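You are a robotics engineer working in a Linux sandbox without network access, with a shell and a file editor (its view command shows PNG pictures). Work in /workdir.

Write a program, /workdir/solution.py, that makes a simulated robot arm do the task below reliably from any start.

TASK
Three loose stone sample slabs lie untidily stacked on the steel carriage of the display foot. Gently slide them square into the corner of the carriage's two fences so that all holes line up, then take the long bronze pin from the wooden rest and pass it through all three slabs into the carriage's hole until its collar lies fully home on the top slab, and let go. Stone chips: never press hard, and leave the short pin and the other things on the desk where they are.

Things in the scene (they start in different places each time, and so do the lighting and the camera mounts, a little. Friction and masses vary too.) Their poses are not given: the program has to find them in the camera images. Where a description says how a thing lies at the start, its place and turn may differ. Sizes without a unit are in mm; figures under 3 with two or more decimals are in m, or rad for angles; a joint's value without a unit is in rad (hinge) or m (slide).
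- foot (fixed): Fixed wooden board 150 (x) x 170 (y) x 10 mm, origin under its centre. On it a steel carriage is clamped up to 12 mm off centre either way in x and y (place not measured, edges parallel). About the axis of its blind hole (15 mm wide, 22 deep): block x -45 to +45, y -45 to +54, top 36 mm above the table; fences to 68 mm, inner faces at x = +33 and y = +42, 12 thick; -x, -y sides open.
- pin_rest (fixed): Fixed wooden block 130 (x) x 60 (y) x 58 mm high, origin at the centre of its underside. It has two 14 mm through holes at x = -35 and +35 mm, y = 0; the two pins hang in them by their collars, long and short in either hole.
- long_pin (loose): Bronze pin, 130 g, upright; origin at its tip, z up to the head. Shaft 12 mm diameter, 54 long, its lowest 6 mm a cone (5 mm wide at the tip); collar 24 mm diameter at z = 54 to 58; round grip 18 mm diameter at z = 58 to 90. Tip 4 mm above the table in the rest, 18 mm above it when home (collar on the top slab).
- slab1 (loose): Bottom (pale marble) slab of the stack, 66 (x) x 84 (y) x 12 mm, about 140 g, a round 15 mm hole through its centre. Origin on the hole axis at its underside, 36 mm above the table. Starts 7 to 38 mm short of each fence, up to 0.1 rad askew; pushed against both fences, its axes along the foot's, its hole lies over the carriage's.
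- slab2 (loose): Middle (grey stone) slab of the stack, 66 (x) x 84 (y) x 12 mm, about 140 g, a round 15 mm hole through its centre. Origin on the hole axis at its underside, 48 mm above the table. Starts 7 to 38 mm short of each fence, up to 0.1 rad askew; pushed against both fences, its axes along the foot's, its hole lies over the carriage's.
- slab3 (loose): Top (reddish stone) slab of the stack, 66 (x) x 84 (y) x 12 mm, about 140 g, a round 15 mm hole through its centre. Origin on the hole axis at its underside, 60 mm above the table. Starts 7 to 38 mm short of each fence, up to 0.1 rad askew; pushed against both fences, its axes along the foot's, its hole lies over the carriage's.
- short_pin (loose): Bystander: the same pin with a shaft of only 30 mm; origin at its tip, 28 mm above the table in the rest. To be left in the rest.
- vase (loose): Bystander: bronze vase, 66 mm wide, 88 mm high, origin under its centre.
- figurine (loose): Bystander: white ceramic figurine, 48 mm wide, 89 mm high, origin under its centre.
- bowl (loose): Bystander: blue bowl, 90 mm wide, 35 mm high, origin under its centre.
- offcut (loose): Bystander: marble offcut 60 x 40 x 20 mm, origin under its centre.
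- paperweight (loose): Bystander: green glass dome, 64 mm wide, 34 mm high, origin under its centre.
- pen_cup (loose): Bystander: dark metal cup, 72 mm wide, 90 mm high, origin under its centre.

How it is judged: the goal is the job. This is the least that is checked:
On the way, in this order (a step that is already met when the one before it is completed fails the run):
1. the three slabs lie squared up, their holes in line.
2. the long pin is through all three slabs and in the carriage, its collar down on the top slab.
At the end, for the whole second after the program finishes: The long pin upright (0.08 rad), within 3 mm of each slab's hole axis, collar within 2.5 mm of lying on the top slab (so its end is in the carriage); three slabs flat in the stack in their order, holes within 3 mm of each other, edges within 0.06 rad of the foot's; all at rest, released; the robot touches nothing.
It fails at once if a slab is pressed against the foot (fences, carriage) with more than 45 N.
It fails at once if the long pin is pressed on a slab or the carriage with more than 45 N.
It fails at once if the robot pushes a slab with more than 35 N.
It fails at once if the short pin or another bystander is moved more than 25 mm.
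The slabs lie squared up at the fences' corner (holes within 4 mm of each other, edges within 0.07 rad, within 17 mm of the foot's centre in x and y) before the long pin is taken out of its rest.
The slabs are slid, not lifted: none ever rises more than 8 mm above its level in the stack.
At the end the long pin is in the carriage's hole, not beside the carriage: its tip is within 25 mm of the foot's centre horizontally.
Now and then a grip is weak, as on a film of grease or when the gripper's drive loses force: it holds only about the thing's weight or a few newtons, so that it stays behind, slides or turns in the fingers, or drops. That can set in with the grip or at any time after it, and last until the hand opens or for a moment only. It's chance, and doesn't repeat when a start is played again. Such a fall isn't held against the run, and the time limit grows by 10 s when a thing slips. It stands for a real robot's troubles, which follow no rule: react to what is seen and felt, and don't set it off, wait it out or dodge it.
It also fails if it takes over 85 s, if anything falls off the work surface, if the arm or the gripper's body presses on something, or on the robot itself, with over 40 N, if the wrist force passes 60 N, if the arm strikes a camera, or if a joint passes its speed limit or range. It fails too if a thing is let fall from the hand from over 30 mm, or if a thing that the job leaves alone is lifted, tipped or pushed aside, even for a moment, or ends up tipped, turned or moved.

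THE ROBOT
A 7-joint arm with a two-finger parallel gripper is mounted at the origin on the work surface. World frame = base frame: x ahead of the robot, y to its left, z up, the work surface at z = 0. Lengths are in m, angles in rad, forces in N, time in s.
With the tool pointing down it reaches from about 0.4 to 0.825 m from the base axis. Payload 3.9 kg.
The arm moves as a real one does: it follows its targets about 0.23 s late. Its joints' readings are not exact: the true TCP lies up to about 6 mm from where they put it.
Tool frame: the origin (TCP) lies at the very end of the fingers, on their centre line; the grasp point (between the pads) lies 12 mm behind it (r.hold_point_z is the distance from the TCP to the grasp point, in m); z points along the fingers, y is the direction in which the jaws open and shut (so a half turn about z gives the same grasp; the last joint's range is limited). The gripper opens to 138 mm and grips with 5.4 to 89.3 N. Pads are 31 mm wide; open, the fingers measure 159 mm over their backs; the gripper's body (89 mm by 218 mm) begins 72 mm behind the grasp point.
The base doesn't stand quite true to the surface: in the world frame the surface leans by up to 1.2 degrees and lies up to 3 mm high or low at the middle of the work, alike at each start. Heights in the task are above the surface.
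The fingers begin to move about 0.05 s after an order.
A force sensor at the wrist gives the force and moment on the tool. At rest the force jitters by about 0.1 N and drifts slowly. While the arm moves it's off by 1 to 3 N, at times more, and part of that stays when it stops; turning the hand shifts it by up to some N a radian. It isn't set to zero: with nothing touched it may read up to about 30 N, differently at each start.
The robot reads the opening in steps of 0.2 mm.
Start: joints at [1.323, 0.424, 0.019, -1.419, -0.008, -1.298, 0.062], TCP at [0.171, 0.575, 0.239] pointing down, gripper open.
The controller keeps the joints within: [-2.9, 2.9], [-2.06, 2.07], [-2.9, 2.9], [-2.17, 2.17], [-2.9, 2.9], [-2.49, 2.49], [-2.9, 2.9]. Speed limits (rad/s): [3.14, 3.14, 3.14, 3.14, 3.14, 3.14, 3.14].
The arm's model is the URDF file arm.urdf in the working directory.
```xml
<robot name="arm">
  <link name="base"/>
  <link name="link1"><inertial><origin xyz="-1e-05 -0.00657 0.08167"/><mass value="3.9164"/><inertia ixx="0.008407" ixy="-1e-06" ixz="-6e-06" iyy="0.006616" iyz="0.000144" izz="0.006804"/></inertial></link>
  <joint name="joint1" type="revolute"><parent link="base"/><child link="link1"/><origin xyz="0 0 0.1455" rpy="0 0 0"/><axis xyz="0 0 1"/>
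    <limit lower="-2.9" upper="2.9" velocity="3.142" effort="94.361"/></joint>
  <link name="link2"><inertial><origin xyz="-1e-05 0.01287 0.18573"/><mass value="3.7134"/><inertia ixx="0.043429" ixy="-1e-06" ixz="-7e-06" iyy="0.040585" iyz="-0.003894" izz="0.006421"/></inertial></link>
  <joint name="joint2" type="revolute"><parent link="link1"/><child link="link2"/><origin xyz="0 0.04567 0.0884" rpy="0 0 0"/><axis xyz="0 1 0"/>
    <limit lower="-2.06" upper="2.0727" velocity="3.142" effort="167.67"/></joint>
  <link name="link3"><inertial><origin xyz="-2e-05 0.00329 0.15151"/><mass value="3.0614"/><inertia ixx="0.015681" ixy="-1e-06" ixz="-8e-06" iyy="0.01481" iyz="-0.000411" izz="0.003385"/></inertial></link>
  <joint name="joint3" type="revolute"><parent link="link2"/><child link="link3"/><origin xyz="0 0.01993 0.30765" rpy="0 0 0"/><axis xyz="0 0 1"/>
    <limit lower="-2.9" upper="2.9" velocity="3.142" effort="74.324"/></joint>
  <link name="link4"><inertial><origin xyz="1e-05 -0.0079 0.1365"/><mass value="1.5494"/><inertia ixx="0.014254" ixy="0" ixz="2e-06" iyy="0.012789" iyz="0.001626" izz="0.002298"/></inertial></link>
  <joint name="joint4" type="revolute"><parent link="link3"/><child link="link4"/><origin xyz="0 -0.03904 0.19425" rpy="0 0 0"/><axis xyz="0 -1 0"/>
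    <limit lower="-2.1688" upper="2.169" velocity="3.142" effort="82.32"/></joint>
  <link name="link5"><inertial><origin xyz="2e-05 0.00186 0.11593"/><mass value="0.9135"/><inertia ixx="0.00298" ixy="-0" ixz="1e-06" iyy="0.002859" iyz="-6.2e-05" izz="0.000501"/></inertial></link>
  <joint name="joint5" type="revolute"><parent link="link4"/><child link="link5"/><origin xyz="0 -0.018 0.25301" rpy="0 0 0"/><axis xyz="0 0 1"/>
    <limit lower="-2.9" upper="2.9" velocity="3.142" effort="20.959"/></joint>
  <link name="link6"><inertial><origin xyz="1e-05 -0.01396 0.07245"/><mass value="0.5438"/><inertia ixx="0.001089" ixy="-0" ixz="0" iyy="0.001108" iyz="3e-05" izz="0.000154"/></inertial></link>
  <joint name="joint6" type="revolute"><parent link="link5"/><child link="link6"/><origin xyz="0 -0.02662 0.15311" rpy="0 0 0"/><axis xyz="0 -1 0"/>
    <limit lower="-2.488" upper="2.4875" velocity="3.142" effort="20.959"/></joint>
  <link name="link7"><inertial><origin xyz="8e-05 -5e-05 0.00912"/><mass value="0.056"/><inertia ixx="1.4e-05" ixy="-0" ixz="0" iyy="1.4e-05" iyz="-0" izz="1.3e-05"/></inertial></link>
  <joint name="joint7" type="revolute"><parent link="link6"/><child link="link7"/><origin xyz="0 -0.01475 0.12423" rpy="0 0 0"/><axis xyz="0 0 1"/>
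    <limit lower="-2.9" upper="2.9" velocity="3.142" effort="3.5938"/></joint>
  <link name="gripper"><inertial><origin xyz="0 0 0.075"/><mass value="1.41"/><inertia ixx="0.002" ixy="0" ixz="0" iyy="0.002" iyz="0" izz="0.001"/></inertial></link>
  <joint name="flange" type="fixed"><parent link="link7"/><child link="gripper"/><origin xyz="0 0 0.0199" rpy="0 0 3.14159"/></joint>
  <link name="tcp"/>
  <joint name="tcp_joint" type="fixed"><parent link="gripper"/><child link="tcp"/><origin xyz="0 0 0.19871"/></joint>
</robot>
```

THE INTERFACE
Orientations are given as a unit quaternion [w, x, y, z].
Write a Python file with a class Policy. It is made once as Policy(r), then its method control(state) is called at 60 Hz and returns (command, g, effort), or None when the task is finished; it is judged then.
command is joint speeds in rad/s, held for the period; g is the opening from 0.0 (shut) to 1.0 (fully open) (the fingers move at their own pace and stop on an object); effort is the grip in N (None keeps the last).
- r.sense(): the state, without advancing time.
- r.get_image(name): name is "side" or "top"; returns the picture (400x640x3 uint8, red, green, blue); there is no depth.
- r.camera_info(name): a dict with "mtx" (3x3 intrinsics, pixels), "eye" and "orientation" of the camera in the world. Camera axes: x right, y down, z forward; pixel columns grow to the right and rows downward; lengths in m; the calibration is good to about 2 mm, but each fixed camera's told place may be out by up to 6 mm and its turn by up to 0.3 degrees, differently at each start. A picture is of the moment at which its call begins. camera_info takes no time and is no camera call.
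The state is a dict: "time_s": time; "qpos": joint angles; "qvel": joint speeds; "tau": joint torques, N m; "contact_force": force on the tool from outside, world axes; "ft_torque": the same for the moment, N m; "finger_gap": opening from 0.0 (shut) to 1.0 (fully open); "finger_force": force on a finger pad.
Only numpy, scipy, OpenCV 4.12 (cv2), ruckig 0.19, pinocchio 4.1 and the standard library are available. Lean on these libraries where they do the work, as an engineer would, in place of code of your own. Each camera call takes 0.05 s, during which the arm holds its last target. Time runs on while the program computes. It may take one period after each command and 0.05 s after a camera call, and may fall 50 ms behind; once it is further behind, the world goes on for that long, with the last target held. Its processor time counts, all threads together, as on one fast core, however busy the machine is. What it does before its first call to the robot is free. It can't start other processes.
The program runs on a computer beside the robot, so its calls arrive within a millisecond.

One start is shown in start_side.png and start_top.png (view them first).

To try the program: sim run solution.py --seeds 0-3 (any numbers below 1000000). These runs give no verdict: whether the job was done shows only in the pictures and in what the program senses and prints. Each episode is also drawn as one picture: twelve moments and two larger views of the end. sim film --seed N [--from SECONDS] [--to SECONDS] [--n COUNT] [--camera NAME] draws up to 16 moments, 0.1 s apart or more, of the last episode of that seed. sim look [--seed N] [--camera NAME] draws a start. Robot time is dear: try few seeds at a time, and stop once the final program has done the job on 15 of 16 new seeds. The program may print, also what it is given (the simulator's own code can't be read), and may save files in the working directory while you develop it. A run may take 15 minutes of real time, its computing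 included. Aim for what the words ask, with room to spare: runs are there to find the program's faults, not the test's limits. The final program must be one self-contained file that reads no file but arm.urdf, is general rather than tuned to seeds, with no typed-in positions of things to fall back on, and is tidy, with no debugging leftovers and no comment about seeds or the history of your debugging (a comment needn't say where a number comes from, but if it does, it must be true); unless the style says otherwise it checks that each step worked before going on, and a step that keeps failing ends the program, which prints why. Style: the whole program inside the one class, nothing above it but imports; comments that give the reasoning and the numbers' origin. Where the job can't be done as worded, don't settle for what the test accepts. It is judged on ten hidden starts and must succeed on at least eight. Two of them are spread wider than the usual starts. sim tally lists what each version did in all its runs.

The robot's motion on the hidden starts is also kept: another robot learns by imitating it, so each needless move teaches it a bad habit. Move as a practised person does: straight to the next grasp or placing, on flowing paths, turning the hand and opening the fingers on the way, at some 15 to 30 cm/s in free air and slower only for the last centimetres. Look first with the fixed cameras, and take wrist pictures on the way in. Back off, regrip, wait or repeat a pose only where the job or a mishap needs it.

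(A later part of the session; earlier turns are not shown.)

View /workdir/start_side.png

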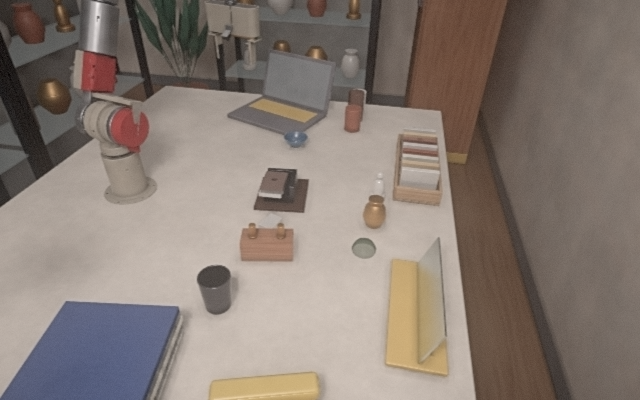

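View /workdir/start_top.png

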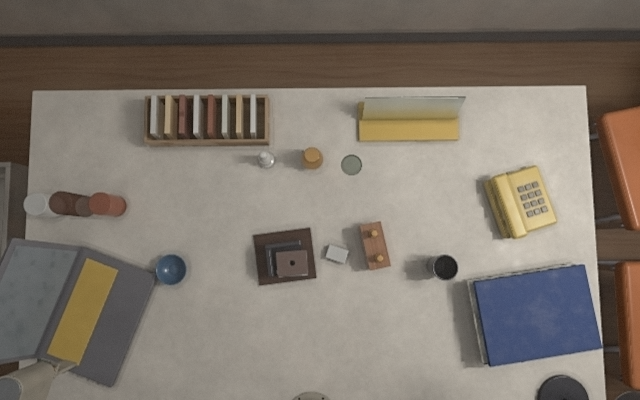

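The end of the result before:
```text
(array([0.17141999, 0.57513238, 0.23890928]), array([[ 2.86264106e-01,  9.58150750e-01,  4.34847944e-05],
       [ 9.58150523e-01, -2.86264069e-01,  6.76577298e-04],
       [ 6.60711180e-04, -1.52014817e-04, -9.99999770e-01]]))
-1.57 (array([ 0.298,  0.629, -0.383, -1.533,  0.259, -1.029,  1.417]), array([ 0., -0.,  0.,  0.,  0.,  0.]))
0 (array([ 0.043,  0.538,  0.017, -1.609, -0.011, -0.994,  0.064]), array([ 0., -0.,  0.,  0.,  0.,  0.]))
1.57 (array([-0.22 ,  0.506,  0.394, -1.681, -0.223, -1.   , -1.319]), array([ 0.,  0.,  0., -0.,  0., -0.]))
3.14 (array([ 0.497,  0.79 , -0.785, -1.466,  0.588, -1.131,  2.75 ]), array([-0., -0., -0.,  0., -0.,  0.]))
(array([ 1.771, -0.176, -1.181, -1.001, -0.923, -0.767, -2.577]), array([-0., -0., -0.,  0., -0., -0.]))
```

```bash
cd /workdir; cat > dev/mk.sh <<'E'
#!/bin/bash
cat dev/base.py dev/$1.py > dev/_$1.py
E
chmod +x dev/mk.sh; cat > dev/show.py <<'E'
class Policy(Base):
    def main(s):
        q=np.array([0,-.2,0,-1.15,0,-.62,0.])
        yield from s.movej(q,2.5)
        R0=s.fk(s.q)[1]
        R=np.array([[0,0,1],[0,-1,0],[1,0,0.]])
        print(s.fk(s.q))
        yield from s.move([.58,-.034,.96],R,1.5)
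        yield from s.wait(.6); s.snap('top')
        s.g=.3
        yield from s.wait(1.2); s.snap('top')
        s.g=0
        yield from s.wait(1); s.snap('top')
        q=s.q.copy();q[6]+=np.pi/2;s.g=.5
        yield from s.movej(q,1.3)
        yield from s.wait(.6); s.snap('top')
        q=s.q.copy();q[6]-=np.pi/4;s.g=1
        yield from s.movej(q,1)
        yield from s.wait(.6); s.snap('top')
        yield from s.move([.6,-.1,.4],s.down(0),2.5)
        yield from s.move([.6,-.1,.13],s.down(0),1.5);s.g=.2
        yield from s.wait(1); s.snap('top','side')
        yield from s.move([.6,-.1,.13],s.down(1.57),1.5)
        yield from s.wait(1); s.snap('top','side')
E
python3 - <<'E'
import sys;sys.path.insert(0,'dev')
from base import *
b=Base(None);print(b.fk(np.array([0,-.2,0,-1.15,0,-.62,0.])))
E
```

```text
(array([ 0.57347206, -0.03281   ,  0.96230156]), array([[-7.96326711e-04, -2.11312443e-09,  9.99999683e-01],
       [ 2.65358979e-06, -1.00000000e+00,  0.00000000e+00],
       [ 9.99999683e-01,  2.65358895e-06,  7.96326711e-04]]))
```

```bash
cd /workdir; dev/mk.sh show; sim run dev/_show.py --seeds 2-2; python3 - <<'E'
import pickle,cv2,numpy as np
L,P=pickle.load(open('last.pkl','rb'));pickle.dump((L,P),open('dev/show.pkl','wb'))
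ims=[p[1][...,::-1] for p in P]
cv2.imwrite('z.png',np.vstack([np.hstack(ims[i*3:i*3+3]) for i in range(3)]))
E
```

View /workdir/z.png

```text
seed 2: ran (19.55 s)
  peaks (forces smoothed over 0.04 s; joint_speed as a share of its limit): {'wrist_N': 3.38, 'joint_speed': 0.66}
  printed:
    (array([ 0.57347206, -0.03281   ,  0.96230156]), array([[-7.96326711e-04, -2.11312443e-09,  9.99999683e-01],
           [ 2.65358979e-06, -1.00000000e+00,  0.00000000e+00],
           [ 9.99999683e-01,  2.65358895e-06,  7.96326711e-04]]))
seed 2 drawn, picture: /workdir/pics/film_25_2.png
1 run
```

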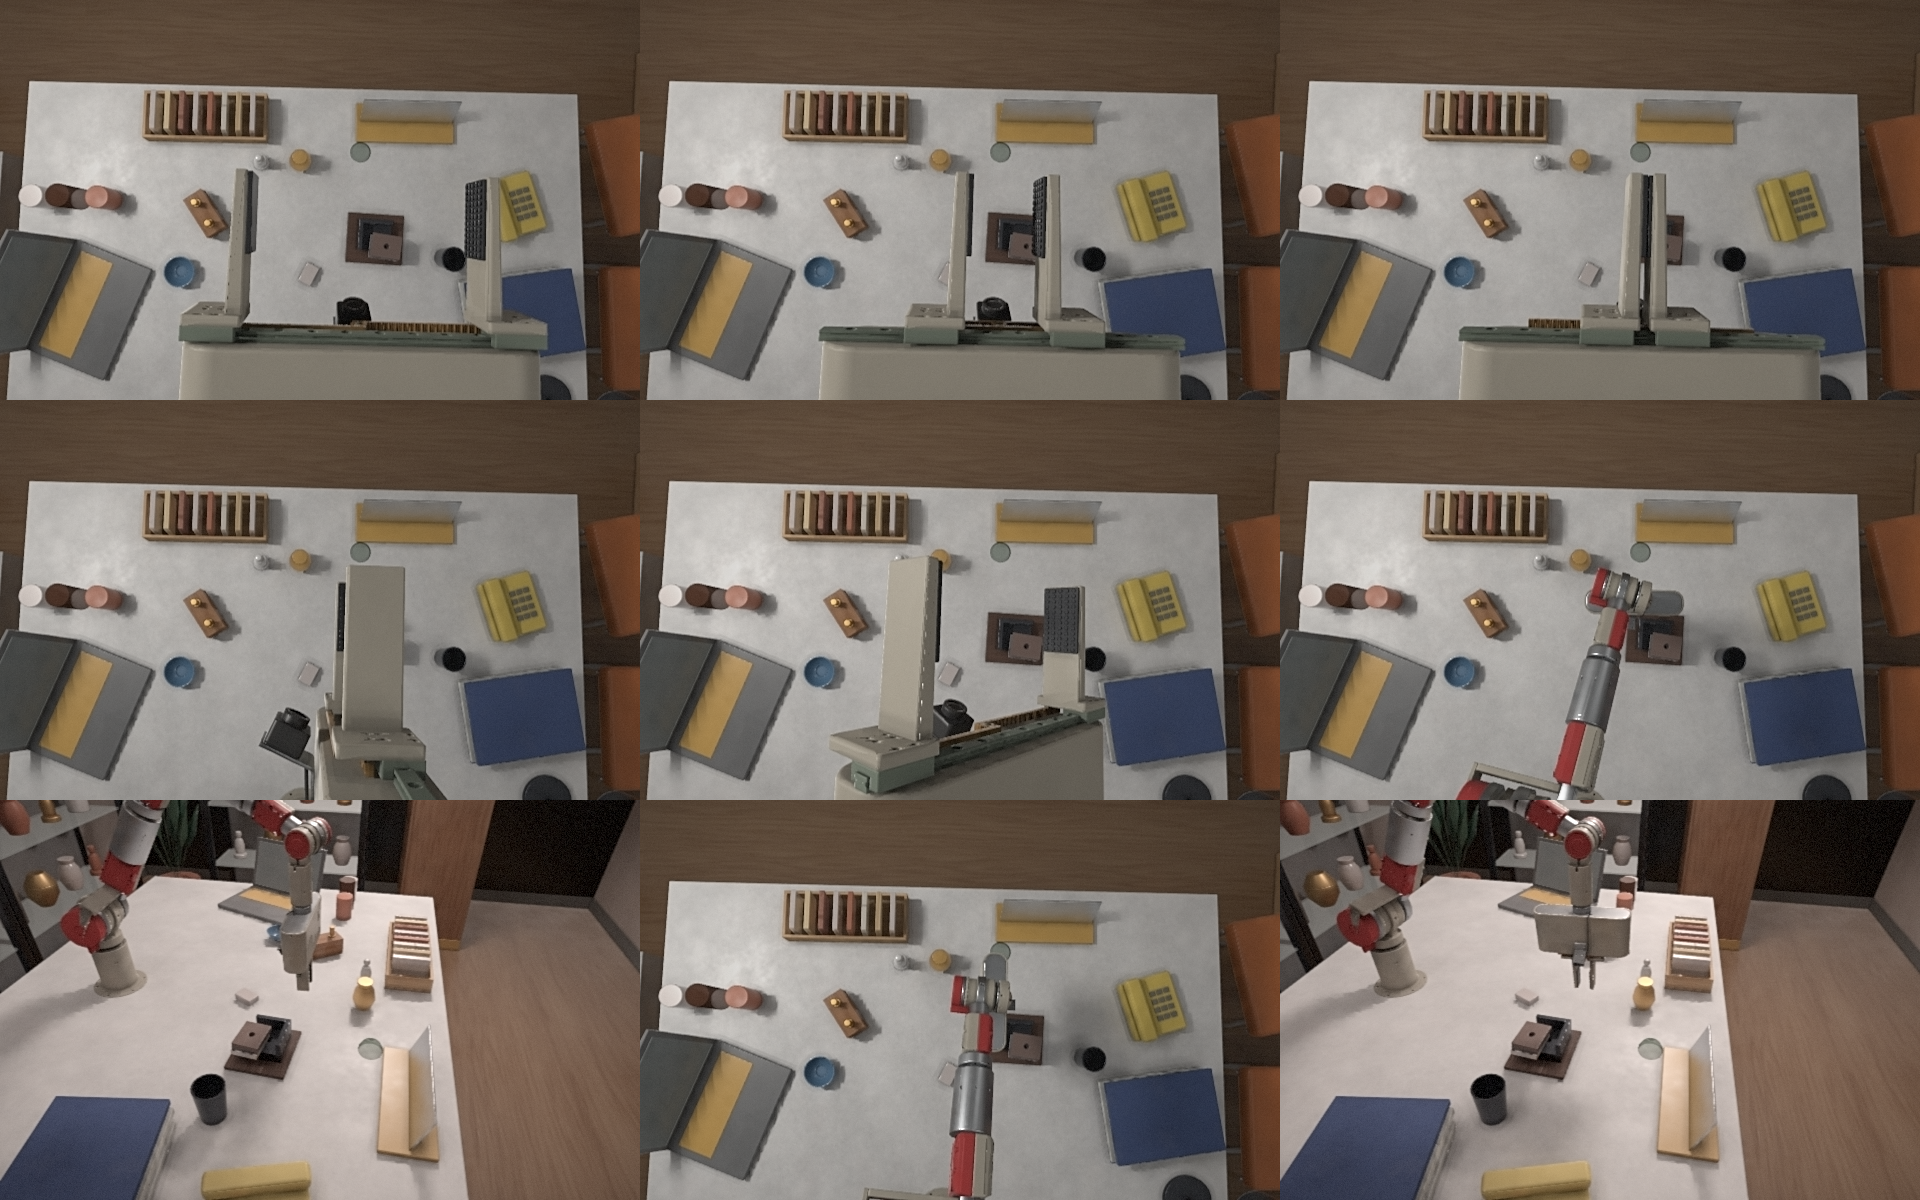

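```bash
cd /workdir; cat > dev/plot.py <<'E'
import cv2,numpy as np
def plot(t,panels,fn='z.png',W=1700,H=200):
    out=[]
    cols=[(0,0,220),(0,160,0),(220,0,0),(0,140,200),(150,0,150),(0,0,0)]
    for name,Y in panels:
        Y=np.asarray(Y).reshape(len(t),-1);im=np.full((H,W,3),255,np.uint8)
        lo,hi=Y.min(),Y.max()+1e-9
        X=60+(t-t[0])/(t[-1]-t[0])*(W-70)
        step=1 if t[-1]-t[0]>6 else .25
        for k in np.arange(np.ceil(t[0]),t[-1],step):
            x=int(60+(k-t[0])/(t[-1]-t[0])*(W-70));cv2.line(im,(x,0),(x,H),(225,)*3);cv2.putText(im,'%g'%k,(x,H-2),0,.35,(0,0,0))
        for v in np.linspace(lo,hi,5):
            y=int(H-12-(v-lo)/(hi-lo)*(H-24));cv2.line(im,(60,y),(W,y),(225,)*3);cv2.putText(im,'%.4g'%v,(0,y+4),0,.38,(0,0,0))
        for j in range(Y.shape[1]):
            cv2.polylines(im,[np.c_[X,H-12-(Y[:,j]-lo)/(hi-lo)*(H-24)].astype(np.int32)],False,cols[j%6],1,cv2.LINE_AA)
        cv2.putText(im,name,(70,14),0,.5,(0,0,0));cv2.line(im,(0,H-1),(W,H-1),(0,0,0));out.append(im)
    cv2.imwrite(fn,np.vstack(out))
E
python3 - <<'E'
import pickle,cv2,numpy as np,sys
sys.path.insert(0,'dev');from plot import plot
L,P=pickle.load(open('dev/show.pkl','rb'))
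plot(L[:,0],[('cmd',L[:,1:4]),('err mm',1e3*(L[:,4:7]-L[:,1:4]).clip(-.003,.003)),('F',L[:,7:10]-L[0,7:10]),('T',L[:,10:13]-L[0,10:13]),('gap',L[:,[13,15]]),('ff',L[:,14])])
print(np.diff(L[:,0]).max())
ims=[cv2.resize(P[i][1][160:360,x:x+160,::-1],None,fx=4,fy=4,interpolation=cv2.INTER_CUBIC) for i,x in((1,280),(2,290),(3,290))]
cv2.imwrite('y.png',np.hstack(ims))
print(P[1][2],P[1][3],P[1][4],P[2][4])
for k in range(0,40):
    i=int(60*1.1)+k
print(min((np.abs(L[d:150+d,16+8+0]-L[:150,17]).max(),d) for d in range(25)))
E
```

View /workdir/z.png

View /workdir/y.png

```text
0.1166999999999998
{'mtx': array([[406.19930089,   0.        , 318.74011723],
       [  0.        , 406.19930089, 207.94430388],
       [  0.        ,   0.        ,   1.        ]]), 'eye': array([ 0.53205913, -0.00648876,  1.23005119]), 'orientation': array([-0.01319165,  0.71225925, -0.70104542,  0.03237371])} (array([ 0.57024491, -0.04205752,  0.97036739]), array([[-0.01537252, -0.01351846,  0.99979045],
       [ 0.00412278, -0.99990096, -0.01345657],
       [ 0.99987334,  0.00391505,  0.01542673]])) 0.29952754760866407 0.002951010321267626
(np.float64(0.008284724147694933), 12)
```

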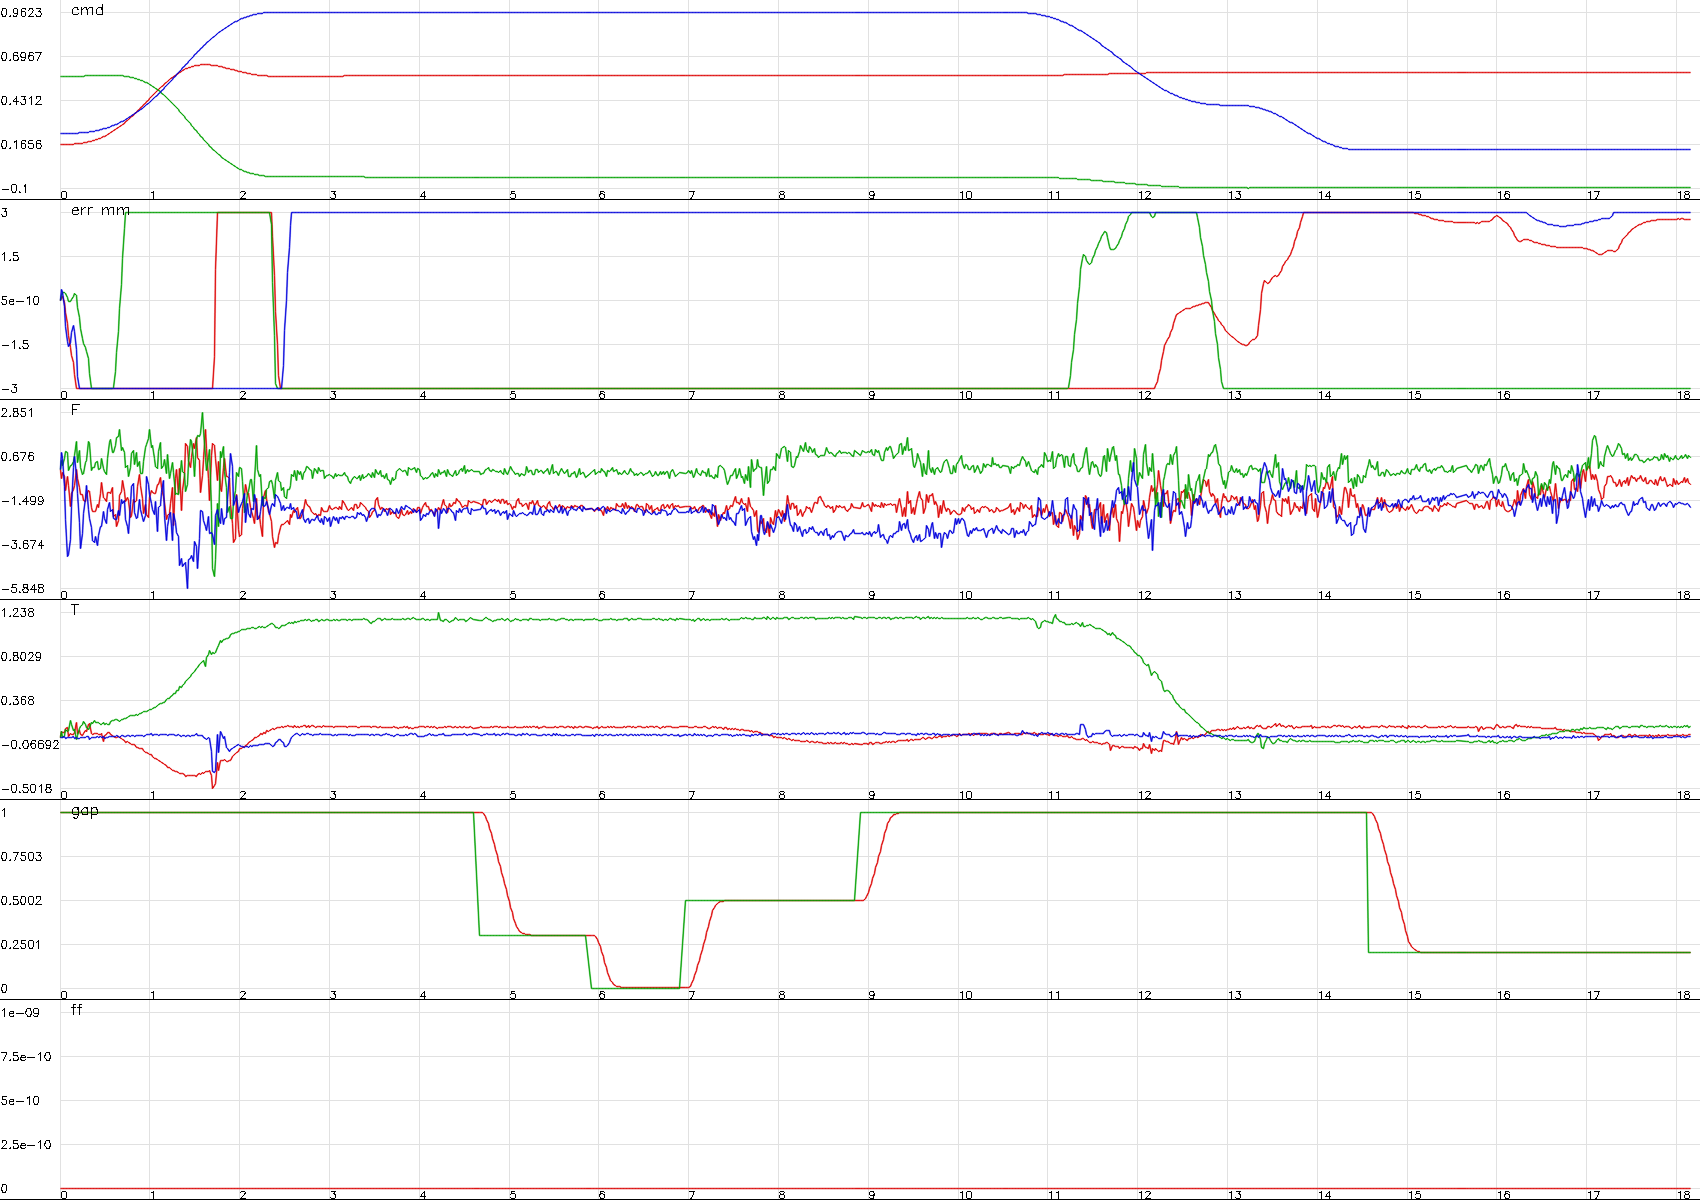

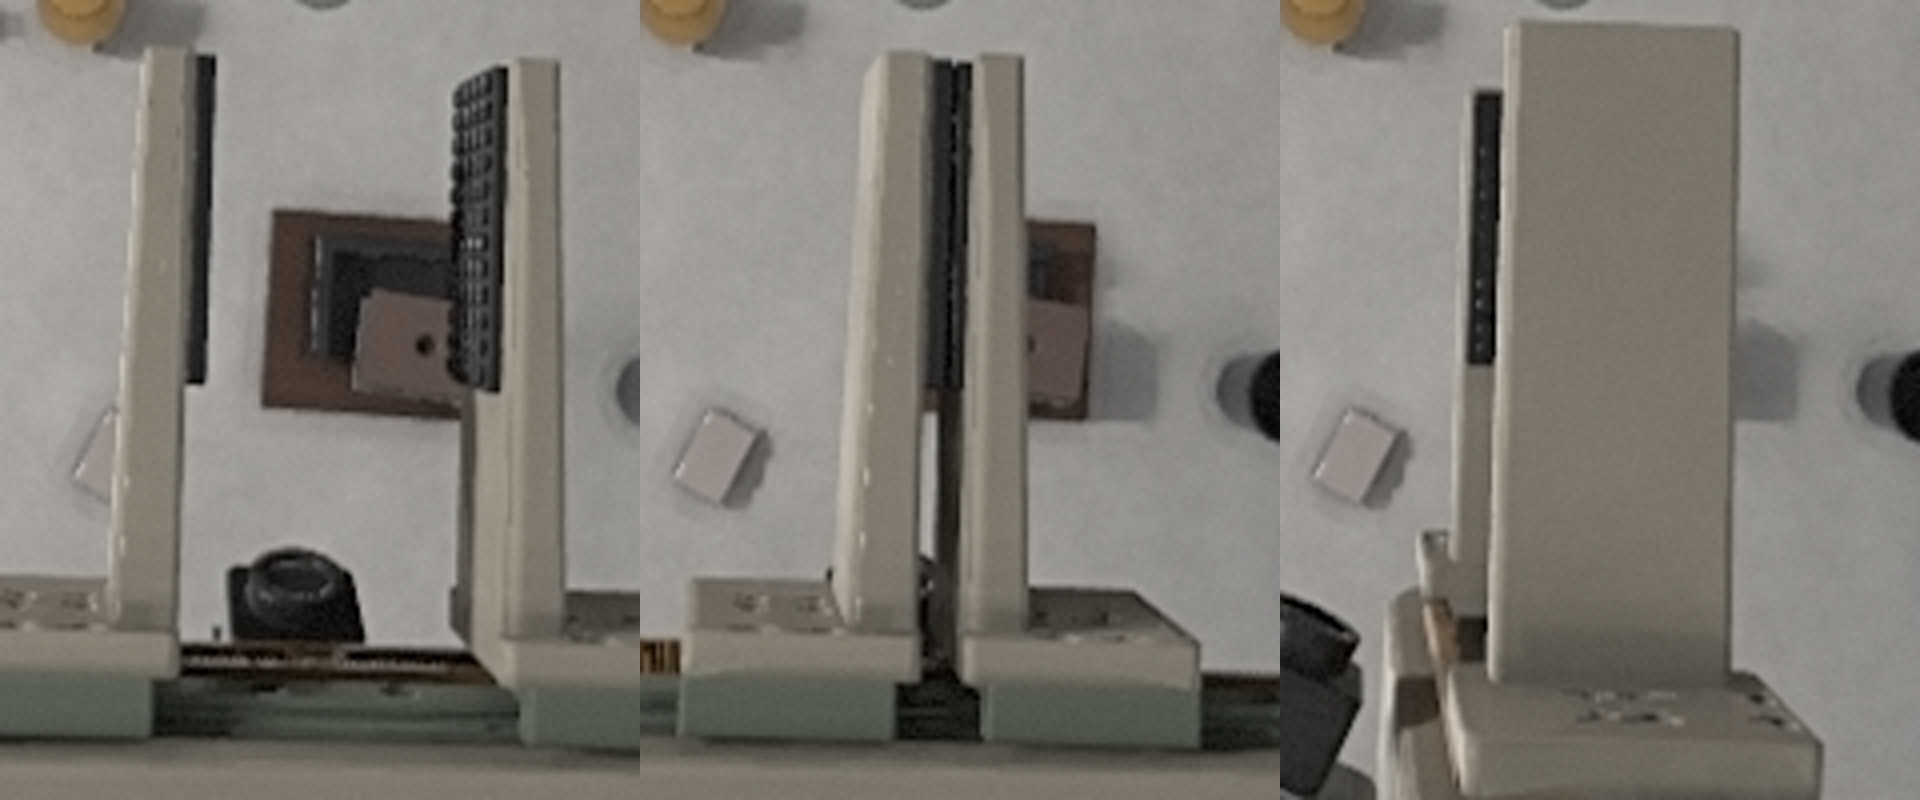

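```bash
cd /workdir; python3 - <<'E'
import pickle,cv2,numpy as np,sys
sys.path.insert(0,'dev');from plot import plot
L,P=pickle.load(open('dev/show.pkl','rb'))
d=13
e=L[d:,23:30]-L[:-d,16:23]
plot(L[d:,0],[('q',L[d:,16:22]),('e0123',e[:,:4].clip(-.03,.03)),('e456',e[:,4:].clip(-.03,.03)),('xyz',1e3*(L[d:,4:7]-L[:-d,1:4]))],H=300)
print(np.round(np.diff(L[:,0])[:20],4))
E
```

View /workdir/z.png

```text
[0.0167 0.0166 0.0167 0.0167 0.0166 0.0167 0.0167 0.0166 0.0167 0.0167
 0.0166 0.0167 0.0167 0.0166 0.0167 0.0167 0.0166 0.0167 0.0167 0.0166]
```

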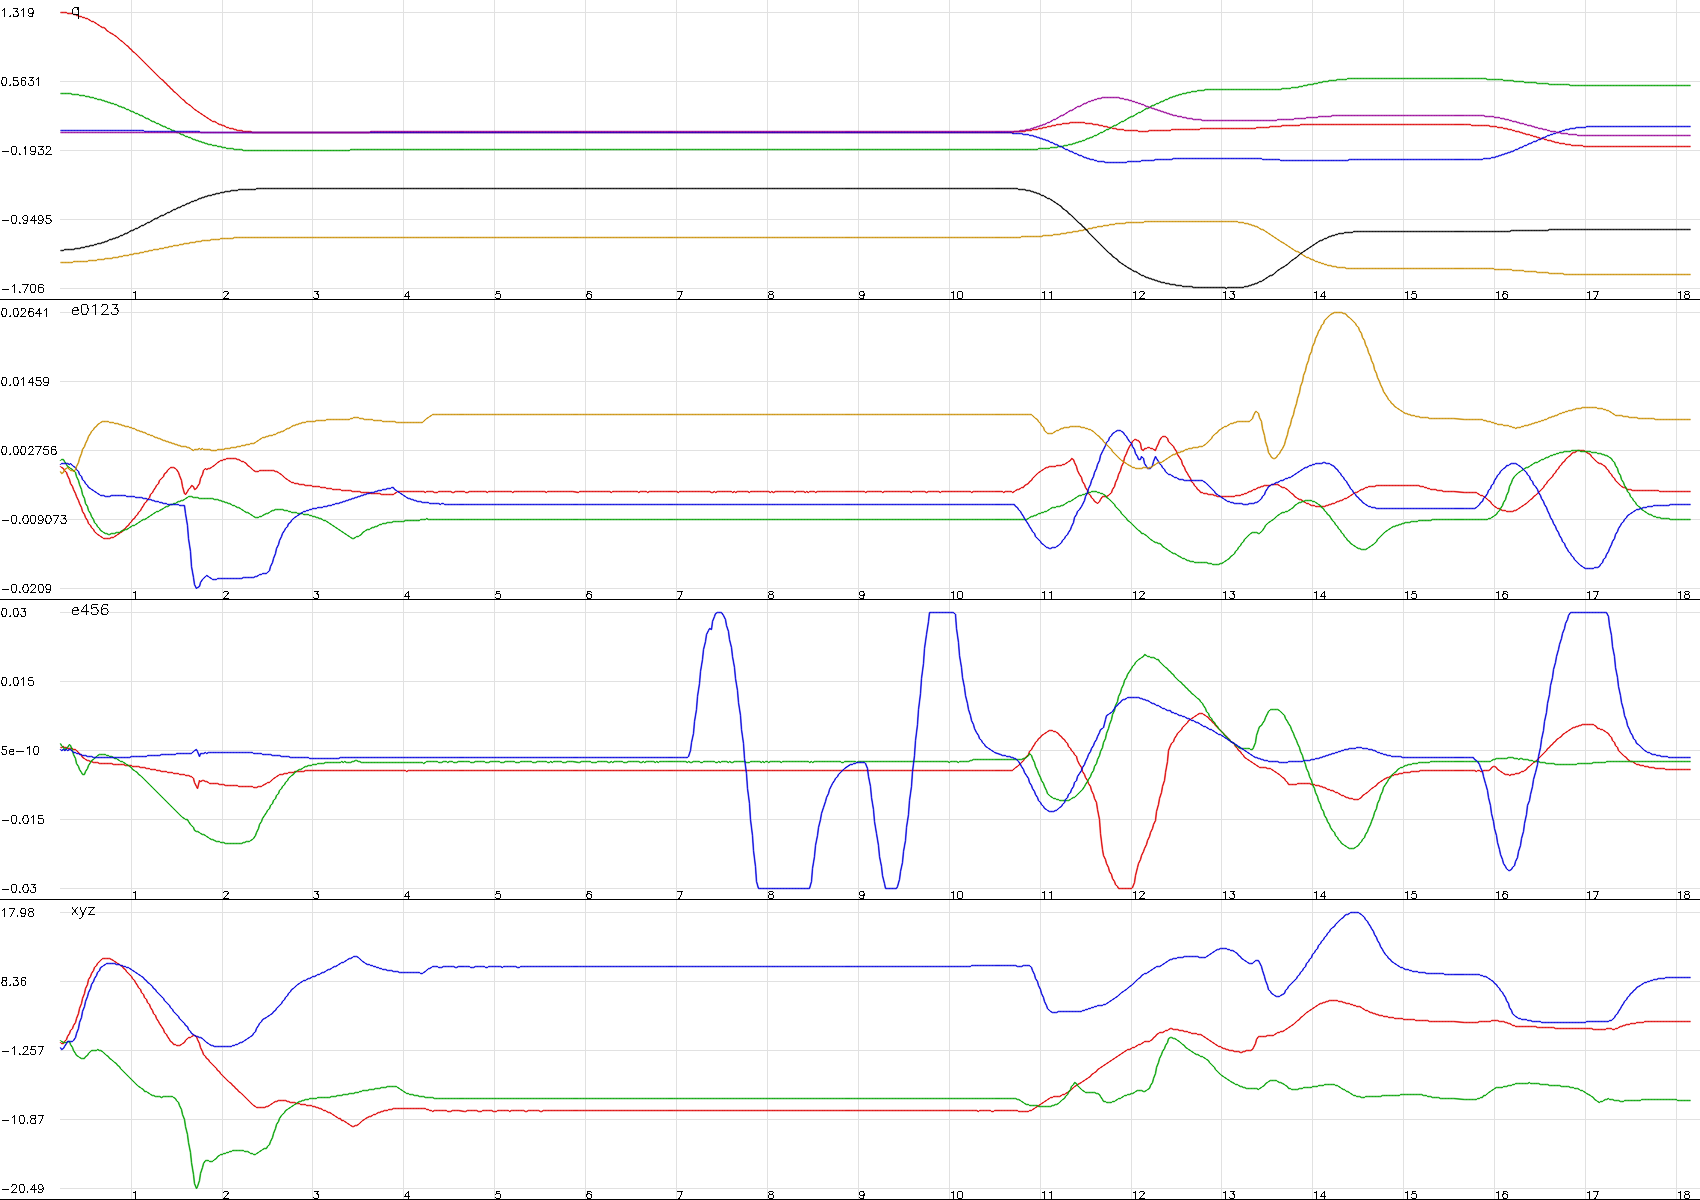

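```bash
cd /workdir; python3 - <<'E'
import sys;sys.path.insert(0,'dev')
from common import *
np.set_printoptions(precision=4,suppress=True,linewidth=150)
D=load()
for d in D[:8]: print(d['state']['qpos']-[1.323, 0.424, 0.019, -1.419, -0.008, -1.298, 0.062],d['top_i']['eye'],d['side_i']['eye'])
E
sed -i "s/s.q=st\['qpos'\].copy(); s.gen/s.q=np.array([1.323, 0.424, 0.019, -1.419, -0.008, -1.298, 0.062]); s.gen/" dev/base.py
cat > dev/small.py <<'E'
class Policy(Base):
    def lin(s,d,v):
        p,R=s.fk(s.q);d=np.array(d);n=int(np.linalg.norm(d)/v*60)
        for i in range(1,n+1): yield s.ik(p+d*i/n,R,s.q)
    def main(s):
        yield from s.movej(np.array([ 0.043,  0.5,  0.0, -1.55, -0.0, -1.09,  0.064]),2.5)
        yield from s.wait(1.)
        for a in np.eye(3):
            yield from s.lin(a*.01,.01); yield from s.lin(-a*.02,.01); yield from s.wait(.7)
        for a in np.eye(3):
            yield from s.lin(a*.04,.04); yield from s.wait(.7)
E
dev/mk.sh small; sim run dev/_small.py --seeds 2-2; python3 - <<'E'
import pickle,cv2,numpy as np,sys
sys.path.insert(0,'dev');from plot import plot
L,P=pickle.load(open('last.pkl','rb'));pickle.dump((L,P),open('dev/small.pkl','wb'))
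L=L[180:];d=13
e=L[d:,23:30]-L[:-d,16:23]
plot(L[d:,0],[('xyz',1e3*np.c_[L[:-d,1:4]-L[0,1:4],L[d:,4:7]-L[0,1:4]]),('e0123',e[:,:4]),('e456',e[:,4:]),('xyz',1e3*(L[d:,4:7]-L[:-d,1:4])),('F',L[d:,7:10]-L[d,7:10])],H=260)
E
```

View /workdir/z.png

```text
[ 0.004   0.0094  0.0071 -0.0085  0.0041  0.0027  0.0013] [ 0.5378 -0.0341  1.2037] [ 0.785  -0.961   0.7047]
[ 0.004   0.0094  0.0071 -0.0085  0.0041  0.0027  0.0013] [ 0.5206 -0.0235  1.2249] [ 0.7848 -0.9467  0.7191]
[ 0.004   0.0094  0.0071 -0.0085  0.0041  0.0027  0.0013] [ 0.5321 -0.0065  1.2301] [ 0.7814 -0.9427  0.7409]
[ 0.004   0.0094  0.0071 -0.0085  0.0041  0.0027  0.0013] [ 0.5451 -0.0233  1.2308] [ 0.7646 -0.9372  0.7056]
[ 0.004   0.0094  0.0071 -0.0085  0.0041  0.0027  0.0013] [ 0.5217 -0.0366  1.2283] [ 0.8007 -0.9738  0.7334]
[ 0.004   0.0094  0.0071 -0.0085  0.0041  0.0027  0.0013] [ 0.5304 -0.0116  1.2158] [ 0.7679 -0.95    0.7247]
[ 0.004   0.0094  0.0071 -0.0085  0.0041  0.0027  0.0013] [ 0.5576 -0.0376  1.2179] [ 0.7854 -0.9605  0.7179]
[ 0.004   0.0094  0.0071 -0.0085  0.0041  0.0027  0.0013] [ 0.5171 -0.0329  1.209 ] [ 0.7669 -0.9653  0.7254]
seed 2: ran (21.0 s)
  peaks (forces smoothed over 0.04 s; joint_speed as a share of its limit): {'wrist_N': 3.15, 'joint_speed': 0.3}
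seed 2 drawn, picture: /workdir/pics/film_26_2.png
1 run
```

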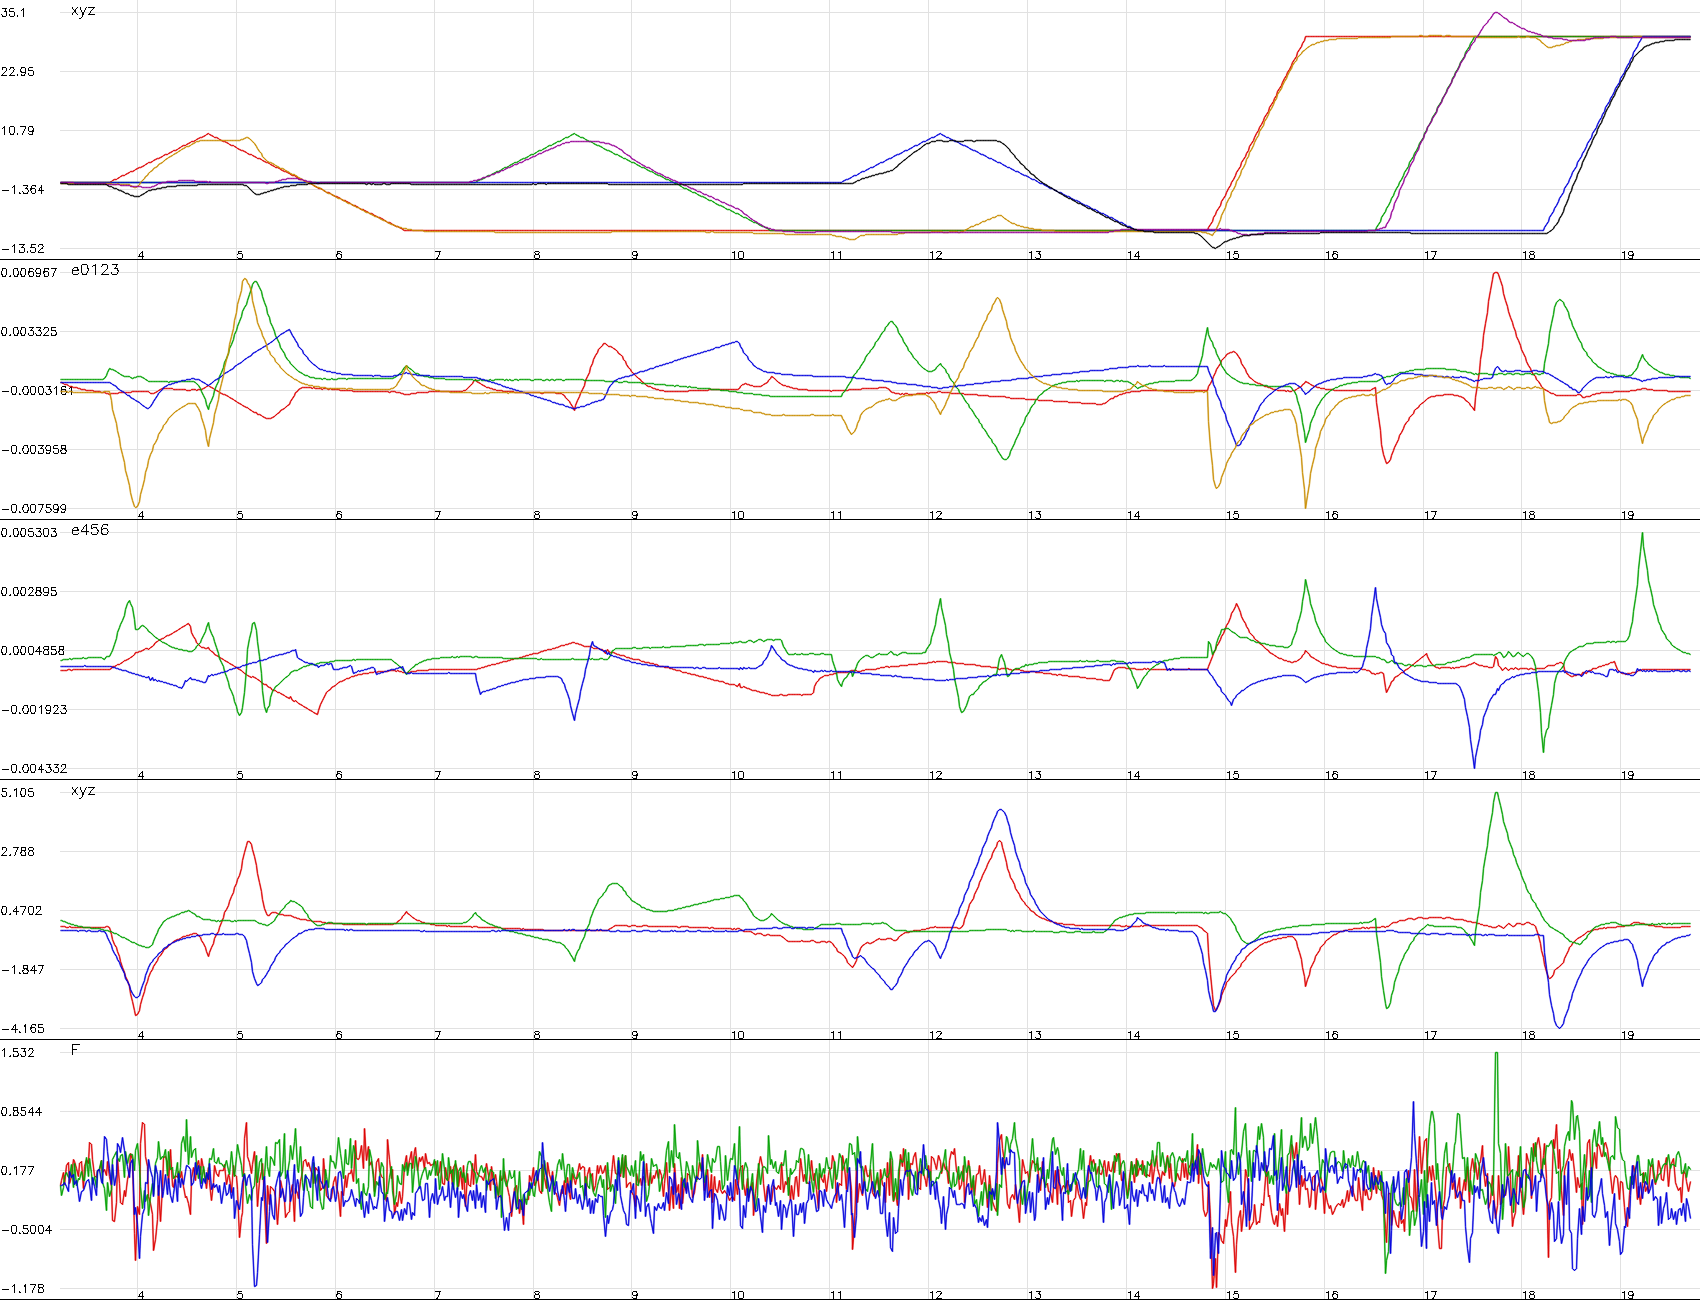

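```bash
cd /workdir; python3 - <<'E'
import pickle,numpy as np
from scipy.signal import lfilter
for fn in('show','small'):
  L,P=pickle.load(open(f'dev/{fn}.pkl','rb'))
  t=np.arange(0,L[-1,0],1/600)
  for j in range(7):
    u=np.interp(t,L[:,0],L[:,16+j]);y=np.interp(t,L[:,0],L[:,23+j]);best=[]
    for d in np.arange(0,.25,.01):
      for tau in np.arange(.005,.25,.01):
        a=np.exp(-1/600/tau);f=lfilter([1-a],[1,-a],np.interp(t-d,t,u)-u[0])+u[0]
        best.append((np.std((f-y)[300:]),d,tau))
    print(fn,j,np.round(min(best),4))
E
```

```bash
cd /workdir; cat > dev/feet.py <<'E'
from common import *
D=load()
px=[(282,208),(658-504,138),(1308-1008,180),(270,477-336),(768-504,527-336),(1182-1008,497-336),(270,824-672),(660-504,850-672),(1292-1008,812-672),(103,1161-1008),(803-504,1116-1008),(1357-1008,1232-1008)]
o=[]
for d,p in zip(D,px):
    uv=np.array(p)/1.4+[160,110]
    P=back(d['top_i'],uv,.01)+[0,0,.03]
    row=[]
    for c in('top','side'):
        u=proj(d[c+'_i'],P)
        im=np.mean(d[c],0).astype(np.float32)[...,::-1].copy()
        t=cv2.getRectSubPix(im,(80,80),tuple(map(float,u)))
        row.append(cv2.resize(t,None,fx=4,fy=4,interpolation=cv2.INTER_LANCZOS4))
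    o.append(np.hstack(row))
cv2.imwrite('z.png',np.clip(1.6*np.vstack([np.hstack(o[i*3:i*3+3]) for i in range(4)]),0,255).astype(np.uint8))
E
python3 dev/feet.py
```

View /workdir/z.png

```text
show 0 [0.002 0.12  0.095]
show 1 [0.0027 0.1    0.125 ]
show 2 [0.0034 0.07   0.155 ]
show 3 [0.0014 0.09   0.155 ]
show 4 [0.0015 0.06   0.185 ]
show 5 [0.0017 0.07   0.165 ]
show 6 [0.0021 0.08   0.155 ]
small 0 [0.0017 0.13   0.095 ]
small 1 [0.0021 0.1    0.195 ]
small 2 [0.0009 0.24   0.055 ]
small 3 [0.0023 0.15   0.135 ]
small 4 [0.0009 0.24   0.245 ]
small 5 [0.0011 0.04   0.195 ]
small 6 [0.0003 0.09   0.135 ]
```

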